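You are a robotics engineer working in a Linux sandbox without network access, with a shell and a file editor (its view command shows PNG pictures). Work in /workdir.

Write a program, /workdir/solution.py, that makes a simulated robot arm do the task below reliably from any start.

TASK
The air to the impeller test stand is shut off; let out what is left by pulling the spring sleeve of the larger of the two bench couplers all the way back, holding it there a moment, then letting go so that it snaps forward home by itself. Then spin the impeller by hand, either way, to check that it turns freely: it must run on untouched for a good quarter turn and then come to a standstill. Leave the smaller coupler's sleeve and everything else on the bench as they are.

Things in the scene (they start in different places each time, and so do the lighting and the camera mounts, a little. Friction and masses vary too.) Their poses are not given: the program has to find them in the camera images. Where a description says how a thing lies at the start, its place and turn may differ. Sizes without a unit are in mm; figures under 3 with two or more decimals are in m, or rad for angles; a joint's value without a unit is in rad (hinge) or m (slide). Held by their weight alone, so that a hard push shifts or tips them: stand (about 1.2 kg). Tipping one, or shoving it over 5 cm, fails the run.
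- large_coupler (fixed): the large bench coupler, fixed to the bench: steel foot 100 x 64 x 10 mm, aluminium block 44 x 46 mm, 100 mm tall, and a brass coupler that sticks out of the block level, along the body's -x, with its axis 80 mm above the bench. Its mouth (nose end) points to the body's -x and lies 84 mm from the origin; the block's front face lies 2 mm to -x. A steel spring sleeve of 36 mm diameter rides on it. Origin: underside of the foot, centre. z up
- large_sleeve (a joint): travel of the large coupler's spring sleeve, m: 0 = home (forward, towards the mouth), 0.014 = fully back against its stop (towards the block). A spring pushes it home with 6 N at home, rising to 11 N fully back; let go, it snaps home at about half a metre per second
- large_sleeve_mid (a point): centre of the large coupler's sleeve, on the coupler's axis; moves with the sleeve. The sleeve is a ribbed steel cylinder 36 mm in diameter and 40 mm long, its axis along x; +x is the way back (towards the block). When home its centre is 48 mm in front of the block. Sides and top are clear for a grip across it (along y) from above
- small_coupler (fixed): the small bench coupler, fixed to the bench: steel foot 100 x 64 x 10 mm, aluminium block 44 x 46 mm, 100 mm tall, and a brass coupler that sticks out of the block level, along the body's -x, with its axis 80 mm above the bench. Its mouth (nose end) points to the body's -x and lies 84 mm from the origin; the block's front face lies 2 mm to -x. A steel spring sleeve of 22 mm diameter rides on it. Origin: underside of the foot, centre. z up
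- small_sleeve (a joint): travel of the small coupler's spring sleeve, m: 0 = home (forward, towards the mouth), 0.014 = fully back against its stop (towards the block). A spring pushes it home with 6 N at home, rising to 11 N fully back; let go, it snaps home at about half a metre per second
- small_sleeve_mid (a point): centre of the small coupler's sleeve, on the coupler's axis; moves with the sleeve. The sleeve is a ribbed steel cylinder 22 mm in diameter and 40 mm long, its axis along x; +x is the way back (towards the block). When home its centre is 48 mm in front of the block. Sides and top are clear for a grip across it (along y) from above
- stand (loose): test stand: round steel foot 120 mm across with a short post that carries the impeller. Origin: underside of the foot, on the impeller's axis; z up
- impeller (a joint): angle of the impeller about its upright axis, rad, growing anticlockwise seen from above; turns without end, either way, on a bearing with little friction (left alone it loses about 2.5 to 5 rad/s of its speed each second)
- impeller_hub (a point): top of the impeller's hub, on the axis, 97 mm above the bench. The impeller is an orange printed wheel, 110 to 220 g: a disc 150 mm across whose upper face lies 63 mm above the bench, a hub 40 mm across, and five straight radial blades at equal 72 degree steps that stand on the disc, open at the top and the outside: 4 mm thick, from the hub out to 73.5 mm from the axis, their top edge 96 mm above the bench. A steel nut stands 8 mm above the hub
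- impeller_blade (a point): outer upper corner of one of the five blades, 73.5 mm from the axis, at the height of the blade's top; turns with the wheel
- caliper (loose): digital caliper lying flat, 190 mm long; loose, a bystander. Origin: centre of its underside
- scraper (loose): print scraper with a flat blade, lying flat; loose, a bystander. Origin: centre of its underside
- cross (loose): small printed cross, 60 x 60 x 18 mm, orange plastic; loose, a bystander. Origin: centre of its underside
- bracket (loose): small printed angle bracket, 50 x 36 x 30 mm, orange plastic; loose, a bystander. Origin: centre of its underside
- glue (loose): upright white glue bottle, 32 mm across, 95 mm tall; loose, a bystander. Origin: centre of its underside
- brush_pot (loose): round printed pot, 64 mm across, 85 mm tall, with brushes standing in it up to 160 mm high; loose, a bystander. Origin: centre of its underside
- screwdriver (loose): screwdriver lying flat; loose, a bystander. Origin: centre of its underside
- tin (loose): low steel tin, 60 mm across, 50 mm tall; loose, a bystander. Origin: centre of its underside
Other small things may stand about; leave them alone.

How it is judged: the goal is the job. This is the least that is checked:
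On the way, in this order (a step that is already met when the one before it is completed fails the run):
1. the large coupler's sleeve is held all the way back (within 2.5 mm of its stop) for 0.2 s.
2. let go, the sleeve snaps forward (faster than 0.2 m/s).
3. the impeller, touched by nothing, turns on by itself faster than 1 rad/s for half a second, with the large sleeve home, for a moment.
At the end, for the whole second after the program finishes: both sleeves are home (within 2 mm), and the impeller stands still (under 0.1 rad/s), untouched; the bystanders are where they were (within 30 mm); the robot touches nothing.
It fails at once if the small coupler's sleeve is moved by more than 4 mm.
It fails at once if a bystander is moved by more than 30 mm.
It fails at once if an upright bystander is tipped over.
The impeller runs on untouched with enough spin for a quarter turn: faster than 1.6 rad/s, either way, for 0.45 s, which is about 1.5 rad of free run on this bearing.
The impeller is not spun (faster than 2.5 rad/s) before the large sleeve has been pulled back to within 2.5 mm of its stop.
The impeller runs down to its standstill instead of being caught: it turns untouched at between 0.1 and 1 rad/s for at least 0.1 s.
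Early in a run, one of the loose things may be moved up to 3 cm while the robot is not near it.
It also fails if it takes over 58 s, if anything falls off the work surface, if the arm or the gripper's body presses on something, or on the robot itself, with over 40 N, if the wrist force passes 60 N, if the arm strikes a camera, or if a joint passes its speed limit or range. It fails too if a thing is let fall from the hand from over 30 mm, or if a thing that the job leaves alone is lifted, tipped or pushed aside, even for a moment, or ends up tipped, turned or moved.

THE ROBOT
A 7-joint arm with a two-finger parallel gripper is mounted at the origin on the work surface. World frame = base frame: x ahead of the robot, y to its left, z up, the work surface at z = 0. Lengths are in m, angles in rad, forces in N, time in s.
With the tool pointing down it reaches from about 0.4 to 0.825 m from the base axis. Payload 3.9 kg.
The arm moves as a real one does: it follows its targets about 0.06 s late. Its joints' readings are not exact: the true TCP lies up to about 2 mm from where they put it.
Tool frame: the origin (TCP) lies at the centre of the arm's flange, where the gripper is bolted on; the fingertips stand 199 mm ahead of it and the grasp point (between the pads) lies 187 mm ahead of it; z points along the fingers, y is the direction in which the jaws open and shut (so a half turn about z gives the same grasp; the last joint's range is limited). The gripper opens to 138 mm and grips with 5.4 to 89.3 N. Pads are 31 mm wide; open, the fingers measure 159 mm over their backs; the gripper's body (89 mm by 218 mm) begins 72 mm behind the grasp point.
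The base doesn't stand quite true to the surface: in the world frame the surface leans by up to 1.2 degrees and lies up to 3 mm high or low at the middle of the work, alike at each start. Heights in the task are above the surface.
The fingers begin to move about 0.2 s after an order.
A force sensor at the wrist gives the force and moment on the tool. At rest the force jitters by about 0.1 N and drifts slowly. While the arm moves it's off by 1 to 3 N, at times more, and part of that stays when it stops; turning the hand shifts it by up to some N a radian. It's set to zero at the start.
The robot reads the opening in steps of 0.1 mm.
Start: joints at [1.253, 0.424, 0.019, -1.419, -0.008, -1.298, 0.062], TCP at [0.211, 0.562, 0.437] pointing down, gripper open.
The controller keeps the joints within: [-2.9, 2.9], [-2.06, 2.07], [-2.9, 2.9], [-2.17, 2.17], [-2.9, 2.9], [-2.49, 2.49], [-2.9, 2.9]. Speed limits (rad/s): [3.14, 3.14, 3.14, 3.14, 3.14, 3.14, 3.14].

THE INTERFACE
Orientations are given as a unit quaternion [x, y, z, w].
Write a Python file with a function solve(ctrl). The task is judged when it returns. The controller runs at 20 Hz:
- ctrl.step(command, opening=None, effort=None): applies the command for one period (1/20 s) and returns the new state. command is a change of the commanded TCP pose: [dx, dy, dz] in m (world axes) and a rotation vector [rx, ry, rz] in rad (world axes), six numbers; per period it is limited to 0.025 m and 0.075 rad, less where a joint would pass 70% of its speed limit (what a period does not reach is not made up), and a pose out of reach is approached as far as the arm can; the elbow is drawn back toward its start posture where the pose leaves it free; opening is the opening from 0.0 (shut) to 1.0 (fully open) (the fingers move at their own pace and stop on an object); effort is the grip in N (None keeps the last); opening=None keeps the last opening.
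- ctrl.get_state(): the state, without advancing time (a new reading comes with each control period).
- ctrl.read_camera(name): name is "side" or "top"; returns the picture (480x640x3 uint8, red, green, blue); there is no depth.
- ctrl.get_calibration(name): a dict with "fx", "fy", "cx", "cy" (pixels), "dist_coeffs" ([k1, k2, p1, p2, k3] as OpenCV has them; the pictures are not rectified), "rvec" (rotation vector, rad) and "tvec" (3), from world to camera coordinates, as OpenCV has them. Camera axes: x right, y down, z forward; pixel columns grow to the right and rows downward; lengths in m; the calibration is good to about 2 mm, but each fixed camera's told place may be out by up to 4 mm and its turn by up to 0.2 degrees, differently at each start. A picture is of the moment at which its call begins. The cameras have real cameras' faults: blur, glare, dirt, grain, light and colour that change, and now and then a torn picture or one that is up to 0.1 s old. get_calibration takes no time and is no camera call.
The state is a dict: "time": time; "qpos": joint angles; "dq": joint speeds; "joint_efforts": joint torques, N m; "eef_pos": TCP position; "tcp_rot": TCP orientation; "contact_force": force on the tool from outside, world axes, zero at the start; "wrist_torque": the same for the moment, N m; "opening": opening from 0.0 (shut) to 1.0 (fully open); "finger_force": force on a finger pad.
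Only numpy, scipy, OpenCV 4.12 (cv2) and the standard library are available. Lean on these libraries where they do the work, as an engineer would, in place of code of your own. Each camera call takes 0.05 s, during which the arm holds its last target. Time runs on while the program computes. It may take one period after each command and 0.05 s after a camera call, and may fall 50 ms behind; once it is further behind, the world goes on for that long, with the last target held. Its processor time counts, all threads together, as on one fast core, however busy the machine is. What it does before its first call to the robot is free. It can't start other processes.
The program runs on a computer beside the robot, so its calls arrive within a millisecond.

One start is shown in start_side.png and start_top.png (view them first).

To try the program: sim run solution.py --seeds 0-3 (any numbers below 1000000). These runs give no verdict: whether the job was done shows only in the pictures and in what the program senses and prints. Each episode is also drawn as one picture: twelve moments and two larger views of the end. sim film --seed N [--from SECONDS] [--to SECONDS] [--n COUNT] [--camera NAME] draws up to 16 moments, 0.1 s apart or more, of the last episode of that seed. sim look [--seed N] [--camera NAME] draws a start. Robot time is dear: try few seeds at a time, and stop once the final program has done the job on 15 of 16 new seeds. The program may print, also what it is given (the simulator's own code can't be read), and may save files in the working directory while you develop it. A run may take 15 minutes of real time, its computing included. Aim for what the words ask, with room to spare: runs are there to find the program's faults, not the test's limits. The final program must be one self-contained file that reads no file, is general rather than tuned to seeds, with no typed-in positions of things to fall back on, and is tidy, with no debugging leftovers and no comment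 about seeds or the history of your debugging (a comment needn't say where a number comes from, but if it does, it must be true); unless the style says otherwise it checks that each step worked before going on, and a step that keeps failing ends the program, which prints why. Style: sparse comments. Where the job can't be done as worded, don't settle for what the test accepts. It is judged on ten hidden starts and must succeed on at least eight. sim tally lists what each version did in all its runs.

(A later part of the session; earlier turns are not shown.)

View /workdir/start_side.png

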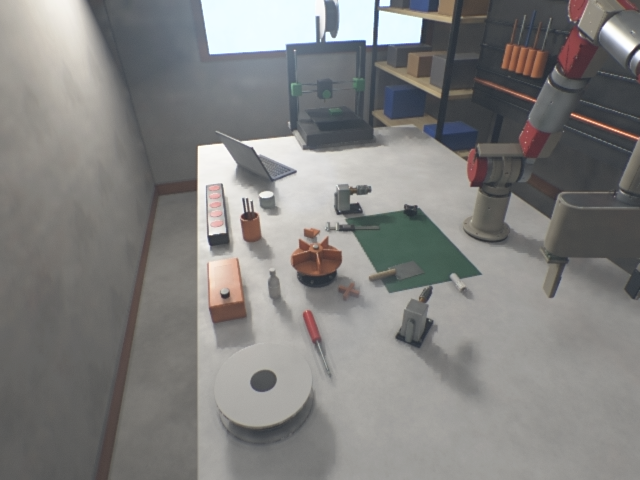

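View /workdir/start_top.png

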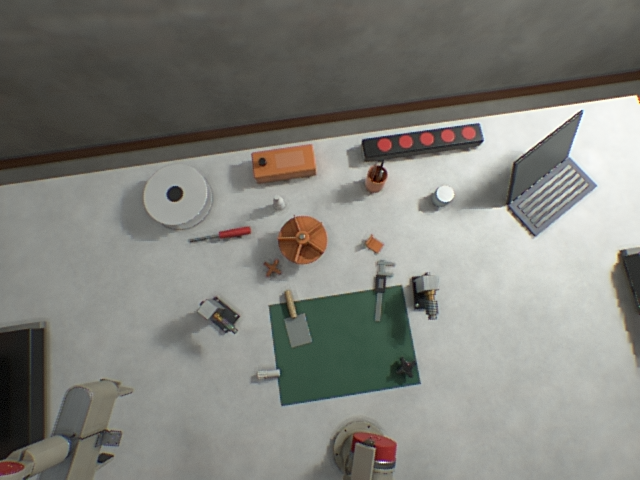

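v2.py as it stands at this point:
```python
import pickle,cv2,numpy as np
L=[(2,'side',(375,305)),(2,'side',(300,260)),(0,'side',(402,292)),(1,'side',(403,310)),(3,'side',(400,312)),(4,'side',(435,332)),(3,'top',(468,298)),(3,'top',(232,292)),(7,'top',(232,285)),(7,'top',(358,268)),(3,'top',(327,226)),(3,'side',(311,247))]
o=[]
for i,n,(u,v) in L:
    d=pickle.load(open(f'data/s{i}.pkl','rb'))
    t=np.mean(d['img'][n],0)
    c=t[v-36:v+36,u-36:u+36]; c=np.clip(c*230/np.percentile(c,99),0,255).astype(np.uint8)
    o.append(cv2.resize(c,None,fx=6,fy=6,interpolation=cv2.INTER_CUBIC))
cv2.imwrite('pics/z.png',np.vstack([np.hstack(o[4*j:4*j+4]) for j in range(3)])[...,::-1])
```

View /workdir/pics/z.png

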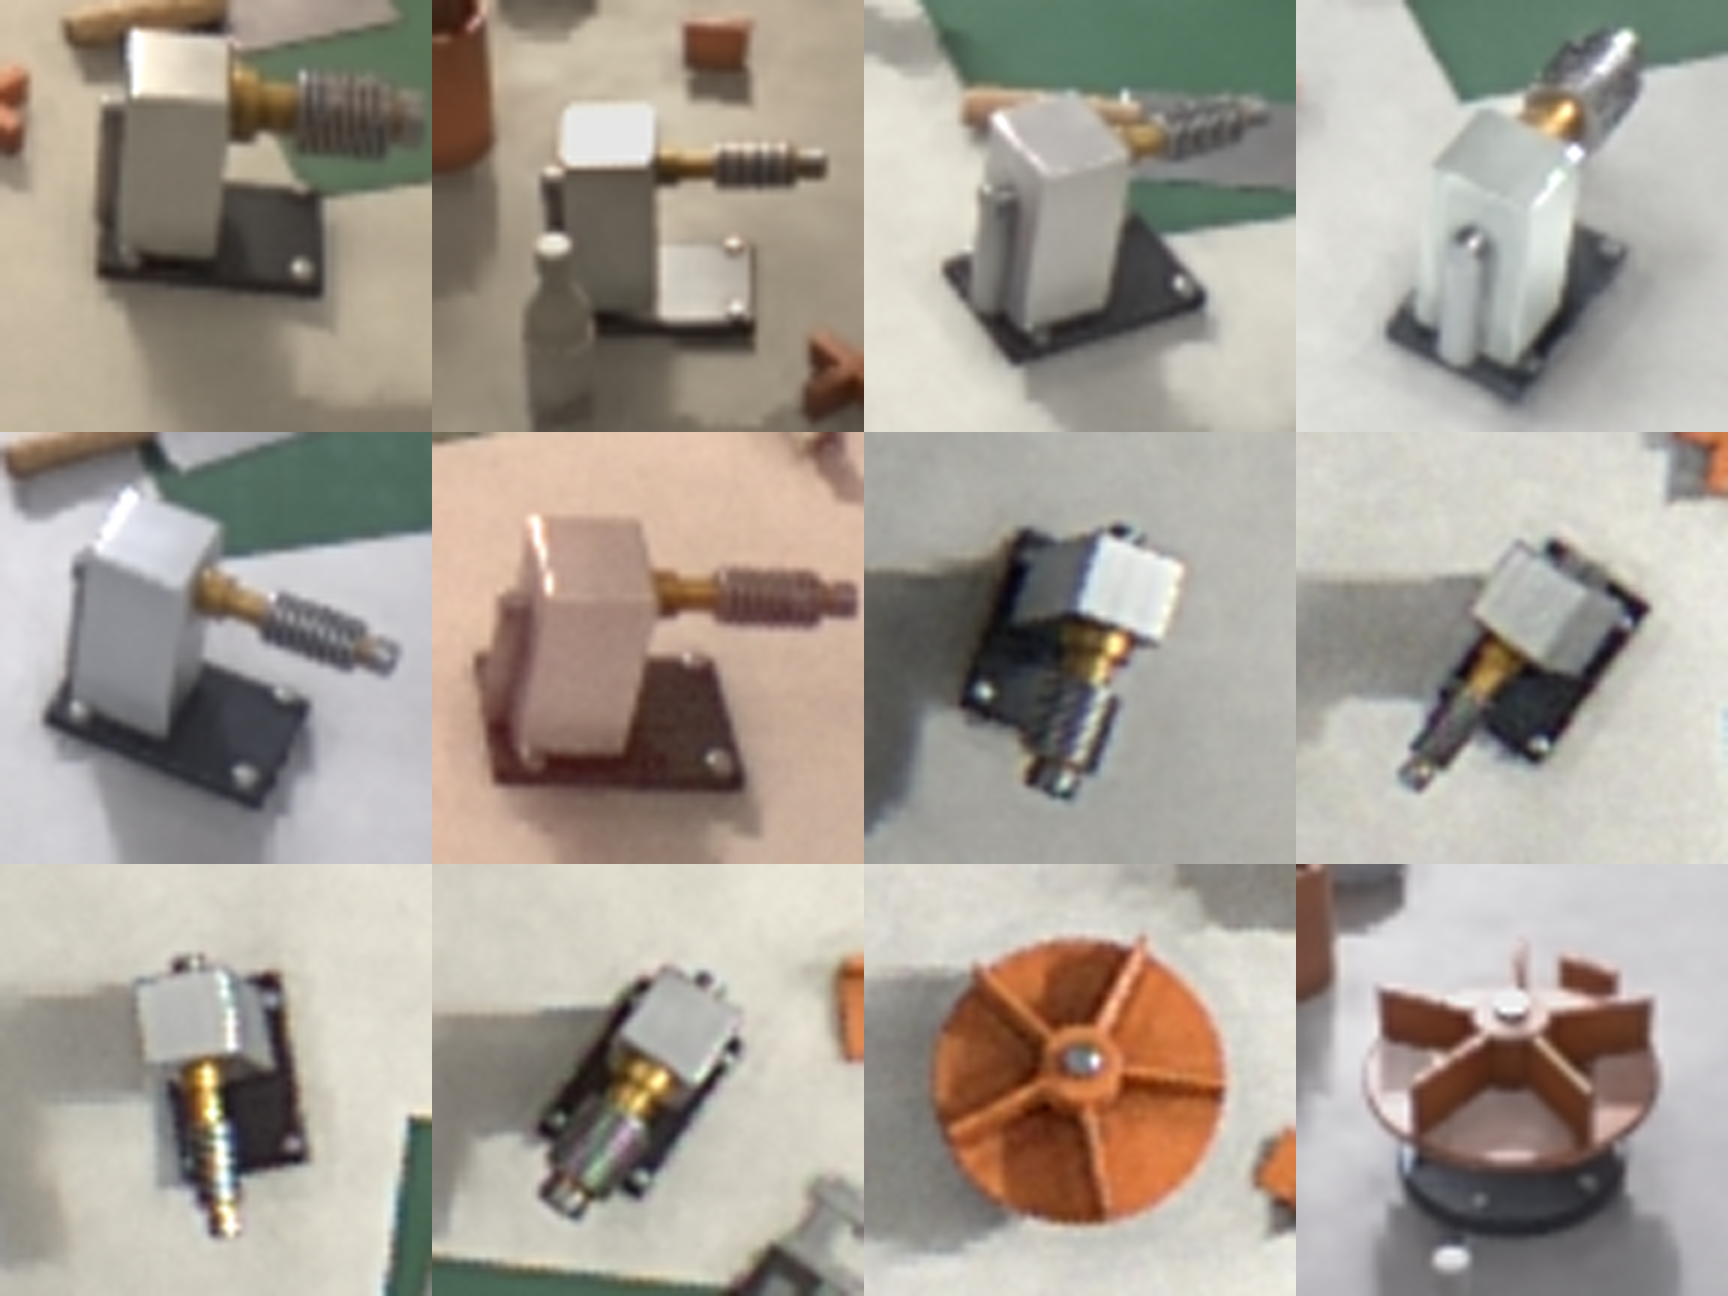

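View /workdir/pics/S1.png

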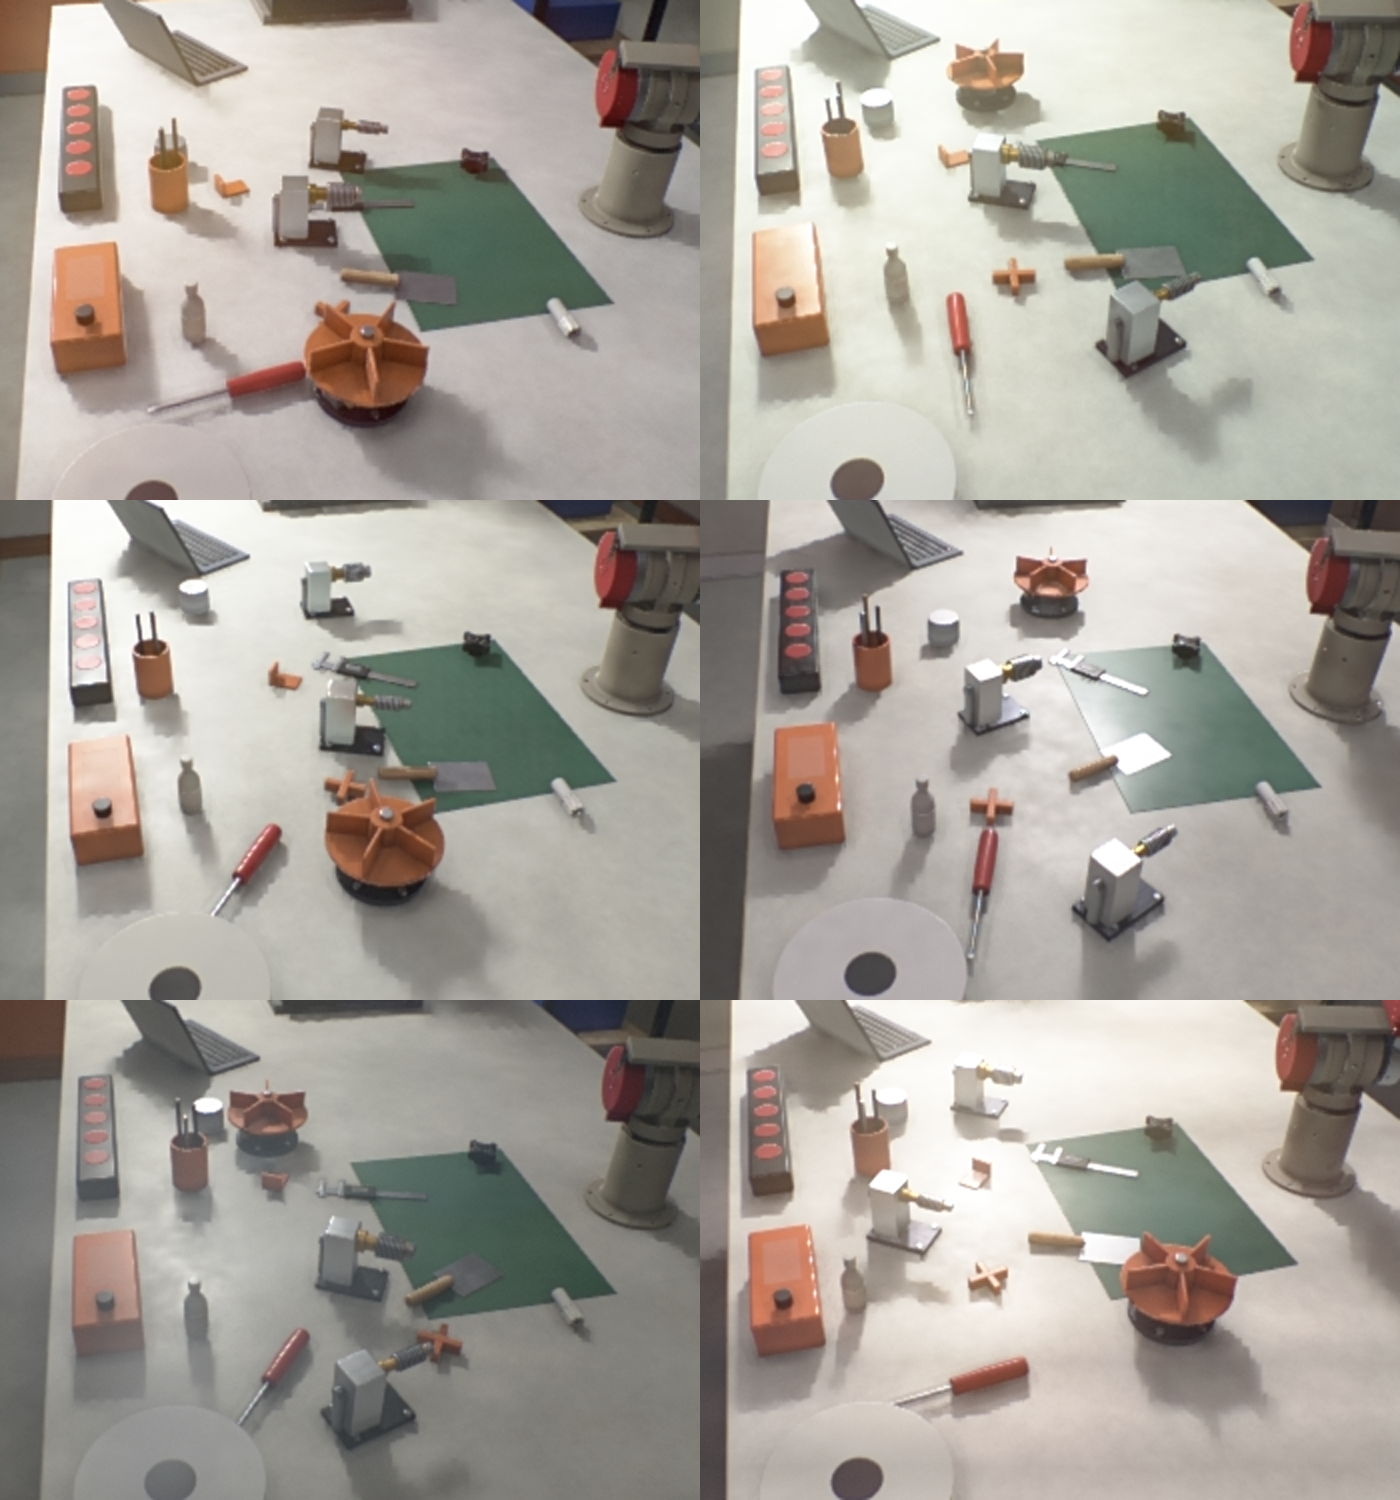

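```bash
cd /workdir; cat > percep.py <<'E'
import cv2
import numpy as np
from scipy import ndimage, optimize
from scipy.spatial.transform import Rotation

cv2.setNumThreads(1)

CAMERAS = ("top", "side")
UP = np.array([0.0, 0.0, 1.0])

AXIS_Z = 0.080
SLEEVE_X = -0.050
LARGE_D, SMALL_D = 0.036, 0.022
STROKE = 0.014
DISC_R, DISC_Z = 0.075, 0.063
BLADE_R, BLADE_Z = 0.0735, 0.096
PITCH = 2 * np.pi / 5

CELL = 0.003
GRID_X = np.arange(0.20, 0.95, CELL)
GRID_Y = np.arange(-0.65, 0.65, CELL)


def rot_z(angle):
    c, s = np.cos(angle), np.sin(angle)
    return np.array([[c, -s, 0.0], [s, c, 0.0], [0.0, 0.0, 1.0]])


def wrap(angle, period=2 * np.pi):
    return (angle + period / 2) % period - period / 2


def edge_field(image, floor=0.02):
    """Contrast-normalised edge strength times (cos, sin) of twice the edge normal's angle."""
    gx = cv2.Scharr(image, cv2.CV_32F, 1, 0, scale=1 / 32)
    gy = cv2.Scharr(image, cv2.CV_32F, 0, 1, scale=1 / 32)
    xx, yy, xy = (np.einsum("ijk,ijk->ij", a, b) for a, b in ((gx, gx), (gy, gy), (gx, gy)))
    strength = np.sqrt(xx + yy) + 1e-6
    scale = strength * (cv2.GaussianBlur(strength, (0, 0), 2.5) + 0.5 * strength + floor)
    return np.dstack([(xx - yy) / scale, 2 * xy / scale])


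def sample(image, pixels):
    grid = np.ascontiguousarray(pixels, np.float32)
    return cv2.remap(image, grid[None] if grid.ndim == 2 else grid, None, cv2.INTER_CUBIC,
                     borderMode=cv2.BORDER_REPLICATE).reshape(pixels.shape[:-1] + image.shape[2:])


class Camera:
    def __init__(self, calibration):
        self.focal = np.array([calibration["fx"], calibration["fy"]])
        self.centre = np.array([calibration["cx"], calibration["cy"]])
        self.dist = np.asarray(calibration["dist_coeffs"], float)
        self.rotation = Rotation.from_rotvec(calibration["rvec"]).as_matrix()
        self.position = -self.rotation.T @ np.asarray(calibration["tvec"], float)

    def project(self, points):
        local = (points - self.position) @ self.rotation.T
        x, y = local[..., 0] / local[..., 2], local[..., 1] / local[..., 2]
        k1, k2, p1, p2, k3 = self.dist
        r2 = np.minimum(x * x + y * y, 1.5)
        gain = 1 + r2 * (k1 + r2 * (k2 + r2 * k3))
        u = x * gain + 2 * p1 * x * y + p2 * (r2 + 2 * x * x)
        v = y * gain + 2 * p2 * x * y + p1 * (r2 + 2 * y * y)
        return np.stack([u, v], -1) * self.focal + self.centre


class View:
    def __init__(self, camera, picture):
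        self.camera = camera
        self.log = np.log(picture.astype(np.float32) + 25)
        self.edges = edge_field(self.log)

    def plan(self, height):
        """The picture resampled onto the level plane at this height; rows run along y, columns along x."""
        x, y = np.meshgrid(GRID_X, GRID_Y)
        return sample(self.log, self.camera.project(np.dstack([x, y, np.full_like(x, height)])))


def tints(plan):
    """How brass-yellow and how orange each cell is, against the bench's own colour."""
    r, g, b = np.moveaxis(plan - np.median(plan[::4, ::4], axis=(0, 1)), -1, 0)
    brass = np.clip(((g - b) - 0.7 * np.abs(r - g - 0.4 * (g - b))) / 0.25, 0, 1)
    orange = np.clip((r - g - 0.08) / 0.15, 0, 1) * np.clip((g - b + 0.05) / 0.1, 0, 1)
    return brass, orange


class Prism:
    """A convex prism: an anticlockwise outline in the first two local axes, swept along the third."""

    def __init__(self, outline, low, high, axes=np.eye(3), edges=True):
        outline = np.asarray(outline, float)
        n = len(outline)
        side = np.roll(outline, -1, 0) - outline
        normal = np.c_[side[:, 1], -side[:, 0], np.zeros(n)] / np.linalg.norm(side, axis=1)[:, None]
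        bottom, top = (np.c_[outline, np.full(n, h)] @ axes for h in (low, high))
        self.normals = np.r_[normal, [-UP, UP]] @ axes
        self.offsets = np.r_[(normal[:, :2] * outline).sum(1), -low, high]
        i = np.arange(n)
        self.starts = np.r_[bottom, top, bottom]
        self.ends = np.r_[np.roll(bottom, -1, 0), np.roll(top, -1, 0), top]
        self.faces = np.c_[np.tile(i, 3), np.r_[np.full(n, n), np.full(n, n + 1), np.roll(i, 1)]]
        self.sharp = (self.normals[self.faces[:, 0]] * self.normals[self.faces[:, 1]]).sum(1) < 0.5

    def outline_from(self, eye, spacing):
        """Points and tangent steps along the creases and silhouettes that face the eye."""
        front = (self.normals @ eye > self.offsets)[self.faces]
        shown = np.where(self.sharp, front.any(1), front[:, 0] != front[:, 1])
        starts, spans = self.starts[shown], (self.ends - self.starts)[shown]
        counts = np.ceil(np.linalg.norm(spans, axis=1) / spacing).astype(int)
        steps = np.repeat(spans / counts[:, None], counts, 0)
        index = np.concatenate([np.arange(c) + 0.5 for c in counts])
        return np.repeat(starts, counts, 0) + steps * index[:, None], steps

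    def hides(self, points, eye):
        inside = self.offsets - 2e-4 - points @ self.normals.T
        rate = (eye - points) @ self.normals.T
        crossing = inside / np.where(np.abs(rate) < 1e-9, 1e-9, rate)
        enter = np.where(rate < 0, crossing, 0).max(1)
        leave = np.where(rate >= 0, crossing, 1).min(1)
        return enter < leave


def box(x0, x1, half_y, z0, z1, turn=0.0):
    return Prism([(x0, -half_y), (x1, -half_y), (x1, half_y), (x0, half_y)], z0, z1, rot_z(turn).T)


def circle(radius, centre=(0, 0), n=20):
    angles = np.arange(n) * 2 * np.pi / n
    return np.c_[np.cos(angles), np.sin(angles)] * radius + centre


def tube(x0, x1, diameter):
    return Prism(circle(diameter / 2, (0, AXIS_Z)), x0, x1, np.roll(np.eye(3), -1, 0))


def coupler_model(diameter, travel=0.0):
    mid = SLEEVE_X + travel
    return [box(-0.050, 0.050, 0.032, 0, 0.010), box(-0.002, 0.042, 0.023, 0.010, 0.100),
            tube(mid - 0.020, mid + 0.020, diameter), tube(-0.084, -0.002, 0.66 * diameter)]


def impeller_model():
    blades = [box(0.020, BLADE_R, 0.002, DISC_Z, BLADE_Z, k * PITCH) for k in range(5)]
    return [Prism(circle(DISC_R, n=60), DISC_Z - 0.004, DISC_Z), Prism(circle(0.020), DISC_Z, 0.097)] + blades


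def visible_edges(model, pose, camera, parts=None, spacing=0.004):
    """Body-frame edge points of a model at pose (x, y, z, yaw) and their weighted image normals."""
    turn = rot_z(pose[3])
    eye = (camera.position - pose[:3]) @ turn
    outlines = [solid.outline_from(eye, spacing) for solid in (model if parts is None else model[parts])]
    points, steps = (np.concatenate(column) for column in zip(*outlines))
    seen = ~np.any([solid.hides(points, eye) for solid in model], 0)
    points, steps = points[seen], steps[seen]
    du, dv = (camera.project((points + steps) @ turn.T + pose[:3]) - camera.project(points @ turn.T + pose[:3])).T
    length = np.hypot(du, dv) + 1e-9
    return points, np.c_[dv * dv - du * du, -2 * du * dv] / length[:, None]


def edge_score(view, edges, pose, shift=(0.0, 0.0), field=None):
    points, normals = edges
    pixels = view.camera.project(points @ rot_z(pose[3]).T + pose[:3]) + shift
    agreement = (sample(view.edges if field is None else field, pixels) * normals).sum()
    return agreement / np.linalg.norm(normals, axis=1).sum()


def fit(model, pose, views, passes=(1.5, 0)):
    """Refine a pose against all views, letting each picture slide a little for its calibration error."""
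    unit = np.array([0.003, 0.003, 0.003, 0.06])
    pose = np.array(pose, float)
    shifts = np.zeros((len(views), 2))
    for blur in passes:
        fields = [cv2.GaussianBlur(v.edges, (0, 0), blur) if blur else v.edges for v in views]
        edges = [visible_edges(model, pose, v.camera) for v in views]

        def cost(p):
            trial, slide = p[:4] * unit, p[4:].reshape(-1, 2)
            score = np.mean([edge_score(v, e, trial, s, f) for v, e, s, f in zip(views, edges, slide, fields)])
            return -score + 0.004 * (slide ** 2).sum() + 0.004 * (trial[2] / 0.008) ** 2

        best = optimize.minimize(cost, np.r_[pose / unit, shifts.ravel()], method="L-BFGS-B",
                                 options={"eps": 0.1, "maxiter": 15}, jac=lambda p: np.array(
                                     [(cost(p + d) - cost(p - d)) / 0.4 for d in 0.2 * np.eye(len(p))]))
        pose, shifts = best.x[:4] * unit, best.x[4:].reshape(-1, 2)
    return pose, shifts, -best.fun


def stamp(segments, yaw, half=32):
    """Correlation kernels for the plan's edge field, from body-frame line segments."""
    kernel = np.zeros((2 * half + 1, 2 * half + 1, 2), np.float32)
    for a, b in np.asarray(segments) @ rot_z(yaw)[:2, :2].T / CELL:
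        normal = 2 * np.arctan2(*(b - a)[::-1]) + np.pi
        line = np.zeros(kernel.shape[:2], np.float32)
        cells = np.rint(np.linspace(a, b, int(np.linalg.norm(b - a)) + 1)).astype(int) + half
        line[cells[:, 1], cells[:, 0]] = 1
        kernel += line[..., None] * np.float32([np.cos(normal), np.sin(normal)])
    return kernel


def loop(corners):
    return list(zip(corners, np.roll(corners, -1, 0)))


def correlate(field, kernel):
    return sum(cv2.filter2D(np.ascontiguousarray(field[..., k]), -1, np.ascontiguousarray(kernel[..., k]))
               for k in range(field.shape[2]))


def peaks(score, count, radius):
    rows, cols = np.nonzero(score == ndimage.maximum_filter(score, int(2 * radius / CELL) + 1))
    order = np.argsort(-score[rows, cols])[:count]
    return list(zip(rows[order], cols[order]))


def coupler_guesses(views, count=5):
    foot = loop(np.array([(-0.050, -0.032), (0.050, -0.032), (0.050, 0.032), (-0.050, 0.032)]))
    cap = loop(np.array([(-0.002, -0.023), (0.042, -0.023), (0.042, 0.023), (-0.002, 0.023)]))
    fields = [cv2.GaussianBlur(sum(w * edge_field(v.plan(z)) for w, v in zip((1.0, 0.6), views)), (0, 0), 1.2)
              for z in (0.008, 0.100)]
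    top, side = (cv2.GaussianBlur(tints(v.plan(AXIS_Z + 0.003))[0], (0, 0), 2.0) for v in views)
    brass = top + side + 2 * np.sqrt(np.maximum(top * side, 0))
    yaws = np.arange(0, 2 * np.pi, np.pi / 18)
    scores = []
    for yaw in yaws:
        neck = -0.015 / CELL * np.array([np.cos(yaw), np.sin(yaw)])
        scores.append(correlate(fields[0], stamp(foot, yaw)) + 1.5 * correlate(fields[1], stamp(cap, yaw))
                      + 12 * ndimage.shift(brass, -neck[::-1], order=0))
    best, turn = np.max(scores, 0), np.argmax(scores, 0)
    return [(np.array([GRID_X[c], GRID_Y[r], 0.0, wrap(yaws[turn[r, c]])]), best[r,c]) for r, c in peaks(best, count, 0.03)]
E
cat > t1.py <<'E'
import pickle,time,sys
from percep import *
def load(i):
    d=pickle.load(open(f'data/s{i}.pkl','rb'))
    ims=[np.median(d['img'][n],0) for n in CAMERAS]
    return [View(Camera(d['cal'][n]),im) for n,im in zip(CAMERAS,ims)],ims
def draw(v,im,model,pose,shift=(0,0),h=36,k=5):
    p,_=visible_edges(model,pose,v.camera,spacing=0.003)
    px=v.camera.project(p@rot_z(pose[3]).T+pose[:3])+shift
    u,w=np.clip(px.mean(0).astype(int),h,[640-h,480-h])
    c=im[w-h:w+h,u-h:u+h]; c=np.clip(c*230/np.percentile(c,99),0,255).astype(np.uint8)
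    c=cv2.resize(c,None,fx=k,fy=k,interpolation=cv2.INTER_CUBIC)
    for q in px: cv2.circle(c,tuple(np.rint((q-[u-h,w-h]+.5)*k-.5).astype(int).tolist()),1,(0,255,255),-1)
    return c
if __name__=='__main__':
  rows=[]
  for i in range(12):
    V,ims=load(i); t=time.process_time()
    G=coupler_guesses(V); print(i,'t',time.process_time()-t)
    row=[]
    for j,(g,s) in enumerate(G):
        R=[fit(coupler_model(D),g,V) for D in(LARGE_D,SMALL_D)]
        print('  ',g.round(3),round(s,1),[(r[0].round(3).tolist(),round(r[2],3)) for r in R],R[0][1].round(1).ravel())
        if j<2:
            k=int(R[1][2]>R[0][2])
            row+=[draw(v,im,coupler_model((LARGE_D,SMALL_D)[k]),R[k][0],sh) for v,im,sh in zip(V,ims,R[k][1])]
    print('   t',time.process_time()-t)
    rows.append(np.hstack(row))
  for k in range(3): cv2.imwrite(f'pics/f{k}.png',np.vstack(rows[4*k:4*k+4])[...,::-1])
E
OMP_NUM_THREADS=1 python3 t1.py
```

View /workdir/pics/f0.png

```text
0 t 0.7875671620000001
   [ 0.536 -0.083  0.    -0.698] 135.7 [([0.535, -0.082, 0.0, -0.711], np.float64(0.51)), ([0.535, -0.083, -0.001, -0.703], np.float64(0.482))] [ 0.1 -0.6  0.8 -0. ]
   [0.449 0.241 0.    0.175] 102.0 [([0.449, 0.24, -0.001, 0.14], np.float64(0.38)), ([0.449, 0.239, -0.0, 0.175], np.float64(0.455))] [ 0.5 -0.6  0.6  0.2]
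   [ 0.401 -0.311  0.    -2.967] 88.7 [([0.403, -0.314, -0.008, -2.957], np.float64(0.2)), ([0.403, -0.315, -0.005, -2.947], np.float64(0.198))] [ 0.3  0.3 -0.3  1. ]
   [ 0.89   0.238  0.    -3.142] 81.4 [([0.888, 0.242, -0.005, -3.138], np.float64(0.226)), ([0.887, 0.24, -0.002, -3.153], np.float64(0.231))] [ 0.5 -1.7  1.3  0.6]
   [0.347 0.154 0.    2.793] 81.2 [([0.348, 0.154, -0.004, 2.832], np.float64(0.23)), ([0.342, 0.156, -0.005, 2.818], np.float64(0.231))] [ 0.2 -0.3  0.3  0.2]
   t 3.968034915
1 t 0.7130139450000001
   [ 0.53  -0.029  0.    -0.349] 133.1 [([0.528, -0.028, 0.003, -0.4], np.float64(0.47)), ([0.528, -0.028, 0.003, -0.412], np.float64(0.58))] [-0.4  0.5 -0.7 -0.5]
   [ 0.347  0.091  0.    -2.967] 94.8 [([0.347, 0.092, 0.0, -2.966], np.float64(0.271)), ([0.347, 0.092, 0.0, -2.976], np.float64(0.309))] [ 0.  -0.4  0.4 -0. ]
   [0.473 0.334 0.    0.698] 90.3 [([0.475, 0.333, 0.001, 0.7], np.float64(0.453)), ([0.474, 0.333, 0.001, 0.696], np.float64(0.418))] [-0.5  1.  -0.8 -0.4]
   [ 0.416  0.163  0.    -1.571] 76.7 [([0.417, 0.163, -0.005, -1.562], np.float64(0.201)), ([0.417, 0.163, -0.005, -1.563], np.float64(0.212))] [ 0.2  0.4 -0.1  0.4]
   [ 0.902  0.175  0.    -3.142] 75.9 [([0.89, 0.175, -0.004, -3.15], np.float64(0.21)), ([0.89, 0.173, 0.002, -3.157], np.float64(0.189))] [ 0.7 -1.   0.7  0.7]
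   t 3.7002075670000005
2 t 0.7637102339999995
   [ 0.503  0.226  0.    -0.349] 136.8 [([0.501, 0.225, -0.001, -0.327], np.float64(0.561)), ([0.501, 0.225, -0.002, -0.328], np.float64(0.518))] [ 0.2 -0.4  0.4 -0. ]
   [ 0.671  0.037  0.    -0.175] 121.9 [([0.67, 0.038, 0.001, -0.148], np.float64(0.361)), ([0.671, 0.037, 0.0, -0.168], np.float64(0.466))] [ 0.3 -0.   0.1  0.1]
   [ 0.602 -0.377  0.    -0.175] 77.7 [([0.597, -0.377, 0.002, -0.226], np.float64(0.188)), ([0.597, -0.378, 0.002, -0.205], np.float64(0.174))] [ 0.2 -0.4  0.8  0.1]
   [ 0.905  0.169  0.    -3.142] 77.3 [([0.897, 0.169, -0.001, -3.142], np.float64(0.2)), ([0.895, 0.169, -0.001, -3.182], np.float64(0.185))] [ 0.2 -0.1 -0.1  0.2]
   [0.416 0.154 0.    1.571] 75.3 [([0.416, 0.154, -0.003, 1.647], np.float64(0.127)), ([0.416, 0.153, -0.003, 1.536], np.float64(0.161))] [ 0.4 -0.6  0.7  0.2]
   t 3.8169121720000003
3 t 0.829711575000001
   [ 0.41  -0.392  0.    -0.524] 132.0 [([0.407, -0.395, -0.002, -0.495], np.float64(0.493)), ([0.408, -0.394, -0.003, -0.543], np.float64(0.476))] [ 0.1  0.1 -0.1  0.1]
   [ 0.497  0.304  0.    -0.698] 112.6 [([0.495, 0.303, -0.005, -0.679], np.float64(0.483)), ([0.495, 0.304, -0.004, -0.697], np.float64(0.62))] [ 0.3  0.1 -0.  -0.1]
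   [ 0.902  0.175  0.    -3.142] 75.7 [([0.894, 0.176, -0.003, -3.051], np.float64(0.164)), ([0.897, 0.176, -0.002, -3.119], np.float64(0.208))] [ 0.1 -0.4  0.2  0.2]
   [0.656 0.049 0.    0.175] 75.1 [([0.665, 0.044, 0.004, 0.429], np.float64(0.164)), ([0.654, 0.046, -0.005, 0.203], np.float64(0.157))] [-0.6  1.  -1.2 -0.8]
   [0.404 0.175 0.    0.   ] 70.6 [([0.405, 0.177, -0.009, 0.007], np.float64(0.193)), ([0.406, 0.176, -0.006, 0.01], np.float64(0.206))] [0.1 0.  0.1 0.3]
   t 4.1012191630000014
4 t 0.7705138369999993
   [ 0.587 -0.386  0.    -0.349] 128.5 [([0.586, -0.388, -0.001, -0.385], np.float64(0.447)), ([0.587, -0.388, -0.001, -0.383], np.float64(0.459))] [-0.   0.5 -0.7  0. ]
   [ 0.419  0.379  0.    -0.349] 103.4 [([0.418, 0.38, -0.006, -0.291], np.float64(0.485)), ([0.418, 0.381, -0.004, -0.304], np.float64(0.622))] [-0.3  0.4 -0.3 -0.2]
   [ 0.377  0.121  0.    -2.618] 75.8 [([0.382, 0.124, 0.005, -2.56], np.float64(0.277)), ([0.376, 0.12, -0.002, -2.573], np.float64(0.318))] [ 0.  -0.5  0.5 -0.1]
   [ 0.482  0.01   0.    -1.571] 71.1 [([0.479, 0.015, -0.001, -1.65], np.float64(0.17)), ([0.481, 0.014, -0.002, -1.707], np.float64(0.166))] [ 0.3 -0.7  0.7  0.3]
   [ 0.794 -0.104  0.     1.396] 70.9 [([0.795, -0.107, 0.005, 1.482], np.float64(0.204)), ([0.794, -0.107, 0.006, 1.458], np.float64(0.21))] [-0.2  0.9 -0.8 -0.3]
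   t 3.724074409
5 t 0.7412757690000014
   [ 0.56  -0.245  0.    -0.349] 133.8 [([0.559, -0.247, 0.001, -0.321], np.float64(0.431)), ([0.56, -0.246, 0.001, -0.345], np.float64(0.527))] [-0.   0.2 -0.3 -0.5]
   [ 0.497  0.061  0.    -0.349] 125.6 [([0.496, 0.061, -0.0, -0.449], np.float64(0.446)), ([0.496, 0.059, -0.003, -0.454], np.float64(0.459))] [ 0.1  0.3 -0.1 -0.1]
   [ 0.902  0.172  0.    -3.142] 78.8 [([0.893, 0.173, -0.002, -3.105], np.float64(0.177)), ([0.895, 0.174, 0.001, -3.115], np.float64(0.177))] [-0.1 -0.3  0.2  0.1]
   [ 0.929 -0.101  0.     0.   ] 71.6 [([0.927, -0.102, -0.001, 0.09], np.float64(0.145)), ([0.93, -0.104, -0.006, 0.157], np.float64(0.14))] [ 0.2  0.1 -0.1  0.1]
   [0.533 0.235 0.    1.222] 66.9 [([0.529, 0.235, -0.004, 1.363], np.float64(0.163)), ([0.529, 0.234, 0.001, 1.231], np.float64(0.177))] [ 0.2 -1.1  0.8  0.1]
   t 3.390975463
6 t 0.7151134090000006
   [ 0.551 -0.035  0.    -0.175] 139.5 [([0.552, -0.036, -0.0, -0.213], np.float64(0.536)), ([0.552, -0.037, -0.001, -0.205], np.float64(0.49))] [ 0.2 -0.2  0.2 -0.1]
   [ 0.443 -0.242  0.    -0.349] 127.4 [([0.441, -0.245, 0.001, -0.368], np.float64(0.464)), ([0.441, -0.243, 0.001, -0.407], np.float64(0.542))] [ 0.1 -0.3  0.4 -0.1]
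   [ 0.89   0.172  0.    -3.142] 82.0 [([0.892, 0.172, -0.002, -3.133], np.float64(0.183)), ([0.889, 0.171, -0.003, -3.141], np.float64(0.189))] [ 0.  -1.4  0.9  0.4]
   [0.524 0.328 0.    1.047] 80.5 [([0.524, 0.317, -0.001, 1.229], np.float64(0.211)), ([0.52, 0.324, -0.005, 0.909], np.float64(0.207))] [-0.2  0.5 -0.5 -0.1]
   [ 0.761 -0.164  0.     2.443] 80.4 [([0.771, -0.172, -0.008, 2.506], np.float64(0.246)), ([0.771, -0.171, -0.009, 2.584], np.float64(0.237))] [ 0.4 -0.1  0.1  0.6]
   t 3.844838924000001
7 t 0.7864793099999972
   [ 0.548 -0.068  0.    -0.524] 136.2 [([0.548, -0.068, 0.0, -0.489], np.float64(0.499)), ([0.548, -0.068, -0.001, -0.486], np.float64(0.46))] [-0.3  0.4 -0.3 -0.2]
   [0.458 0.301 0.    0.349] 115.4 [([0.458, 0.3, -0.003, 0.318], np.float64(0.456)), ([0.458, 0.3, -0.003, 0.3], np.float64(0.556))] [-0.   0.4 -0.3  0.1]
   [ 0.887  0.235  0.    -2.967] 83.0 [([0.889, 0.237, -0.006, -3.071], np.float64(0.251)), ([0.889, 0.239, -0.01, -3.078], np.float64(0.252))] [ 0.3 -0.4  0.3  0.1]
   [ 0.539 -0.374  0.    -1.222] 80.9 [([0.538, -0.372, -0.0, -1.25], np.float64(0.17)), ([0.538, -0.372, -0.001, -1.233], np.float64(0.17))] [0.3 0.3 0.1 0.4]
   [ 0.524 -0.332  0.    -1.222] 77.7 [([0.524, -0.333, -0.005, -1.257], np.float64(0.191)), ([0.523, -0.331, -0.002, -1.264], np.float64(0.204))] [-0.   0.7 -1.   0.5]
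   t 4.60799514
8 t 0.7931997290000012
   [ 0.506  0.025  0.    -0.349] 135.7 [([0.505, 0.025, 0.003, -0.373], np.float64(0.407)), ([0.505, 0.025, 0.004, -0.375], np.float64(0.527))] [-0.  -0.2  0.1 -0.2]
   [ 0.431 -0.392  0.     0.   ] 116.9 [([0.431, -0.391, 0.006, -0.041], np.float64(0.557)), ([0.431, -0.389, 0.006, -0.097], np.float64(0.502))] [-0.3 -0.2  0.  -0.7]
   [0.377 0.145 0.    2.967] 87.7 [([0.377, 0.144, -0.003, 2.92], np.float64(0.268)), ([0.378, 0.143, -0.002, 2.918], np.float64(0.291))] [0.3 0.1 0.1 0.3]
   [ 0.896 -0.164  0.    -1.571] 74.5 [([0.891, -0.165, -0.0, -1.738], np.float64(0.259)), ([0.892, -0.165, 0.001, -1.62], np.float64(0.252))] [0.5 0.  0.1 0. ]
   [ 0.887  0.172  0.    -2.967] 73.4 [([0.886, 0.171, 0.001, -3.1], np.float64(0.216)), ([0.886, 0.17, 0.002, -3.104], np.float64(0.199))] [-0.3 -0.3  0.3 -0.2]
   t 3.982856780000006
9 t 0.7424613730000047
   [ 0.599 -0.041  0.     0.349] 109.0 [([0.599, -0.043, -0.003, 0.348], np.float64(0.546)), ([0.599, -0.043, -0.004, 0.327], np.float64(0.524))] [ 0.2 -0.4  0.4  0.1]
   [0.527 0.367 0.    0.524] 103.3 [([0.526, 0.365, -0.005, 0.491], np.float64(0.42)), ([0.526, 0.366, -0.004, 0.48], np.float64(0.527))] [-0.2 -0.6  0.7 -0.1]
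   [ 0.905 -0.215  0.     1.571] 70.5 [([0.902, -0.213, 0.002, 1.535], np.float64(0.32)), ([0.903, -0.212, 0.002, 1.571], np.float64(0.31))] [ 0.3 -0.6  0.2  0.4]
   [ 0.401  0.091  0.    -2.793] 65.7 [([0.401, 0.09, -0.007, -2.757], np.float64(0.23)), ([0.4, 0.089, -0.005, -2.77], np.float64(0.266))] [ 0.5 -0.1  0.3  0.6]
   [0.404 0.175 0.    0.   ] 63.2 [([0.405, 0.179, -0.009, -0.093], np.float64(0.189)), ([0.405, 0.18, -0.008, -0.084], np.float64(0.179))] [ 0.2 -0.4  0.4  0.2]
   t 3.7255979290000028
10 t 0.7050603259999946
   [ 0.536  0.112  0.    -0.524] 115.7 [([0.535, 0.113, -0.002, -0.496], np.float64(0.499)), ([0.535, 0.112, -0.004, -0.502], np.float64(0.459))] [ 0.4 -0.5  0.6  0.2]
   [0.584 0.358 0.    0.349] 104.0 [([0.583, 0.36, -0.004, 0.319], np.float64(0.439)), ([0.583, 0.36, -0.004, 0.302], np.float64(0.535))] [ 0.6 -0.4  0.5  0.2]
   [ 0.902 -0.167  0.    -1.571] 72.8 [([0.895, -0.17, -0.005, -1.817], np.float64(0.212)), ([0.899, -0.169, -0.004, -1.668], np.float64(0.22))] [0.6 0.  0.3 0.3]
   [ 0.902 -0.218  0.     1.571] 70.3 [([0.897, -0.215, 0.002, 1.538], np.float64(0.283)), ([0.897, -0.215, 0.004, 1.59], np.float64(0.295))] [ 0.3 -0.6  0.4 -0. ]
   [ 0.89   0.235  0.    -2.967] 69.4 [([0.89, 0.241, -0.009, -3.137], np.float64(0.193)), ([0.89, 0.239, -0.007, -3.093], np.float64(0.179))] [ 0.7 -1.2  1.   0.6]
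   t 3.654080303999997
11 t 0.7389685269999973
   [ 0.71  -0.008  0.    -0.698] 92.3 [([0.708, -0.005, 0.001, -0.682], np.float64(0.38)), ([0.707, -0.007, -0.0, -0.654], np.float64(0.479))] [-0.5  1.  -1.  -0.5]
   [0.407 0.106 0.    2.793] 76.0 [([0.408, 0.106, -0.005, 2.722], np.float64(0.296)), ([0.408, 0.105, -0.005, 2.71], np.float64(0.315))] [ 0.2 -0.   0.1  0.4]
   [ 0.902  0.172  0.    -3.142] 70.3 [([0.89, 0.171, -0.004, -3.184], np.float64(0.173)), ([0.889, 0.168, -0.002, -3.176], np.float64(0.157))] [ 0.9 -0.4  0.1  0.6]
   [ 0.902 -0.215  0.    -1.571] 64.4 [([0.9, -0.217, -0.002, -1.555], np.float64(0.271)), ([0.901, -0.217, 0.002, -1.594], np.float64(0.312))] [-0.2  0.7 -0.8  0.1]
   [ 0.5   -0.362  0.    -0.524] 63.2 [([0.498, -0.361, 0.001, -0.612], np.float64(0.396)), ([0.498, -0.362, 0.0, -0.601], np.float64(0.408))] [-0.4  0.8 -1.2 -0.6]
   t 3.8952585729999996
```

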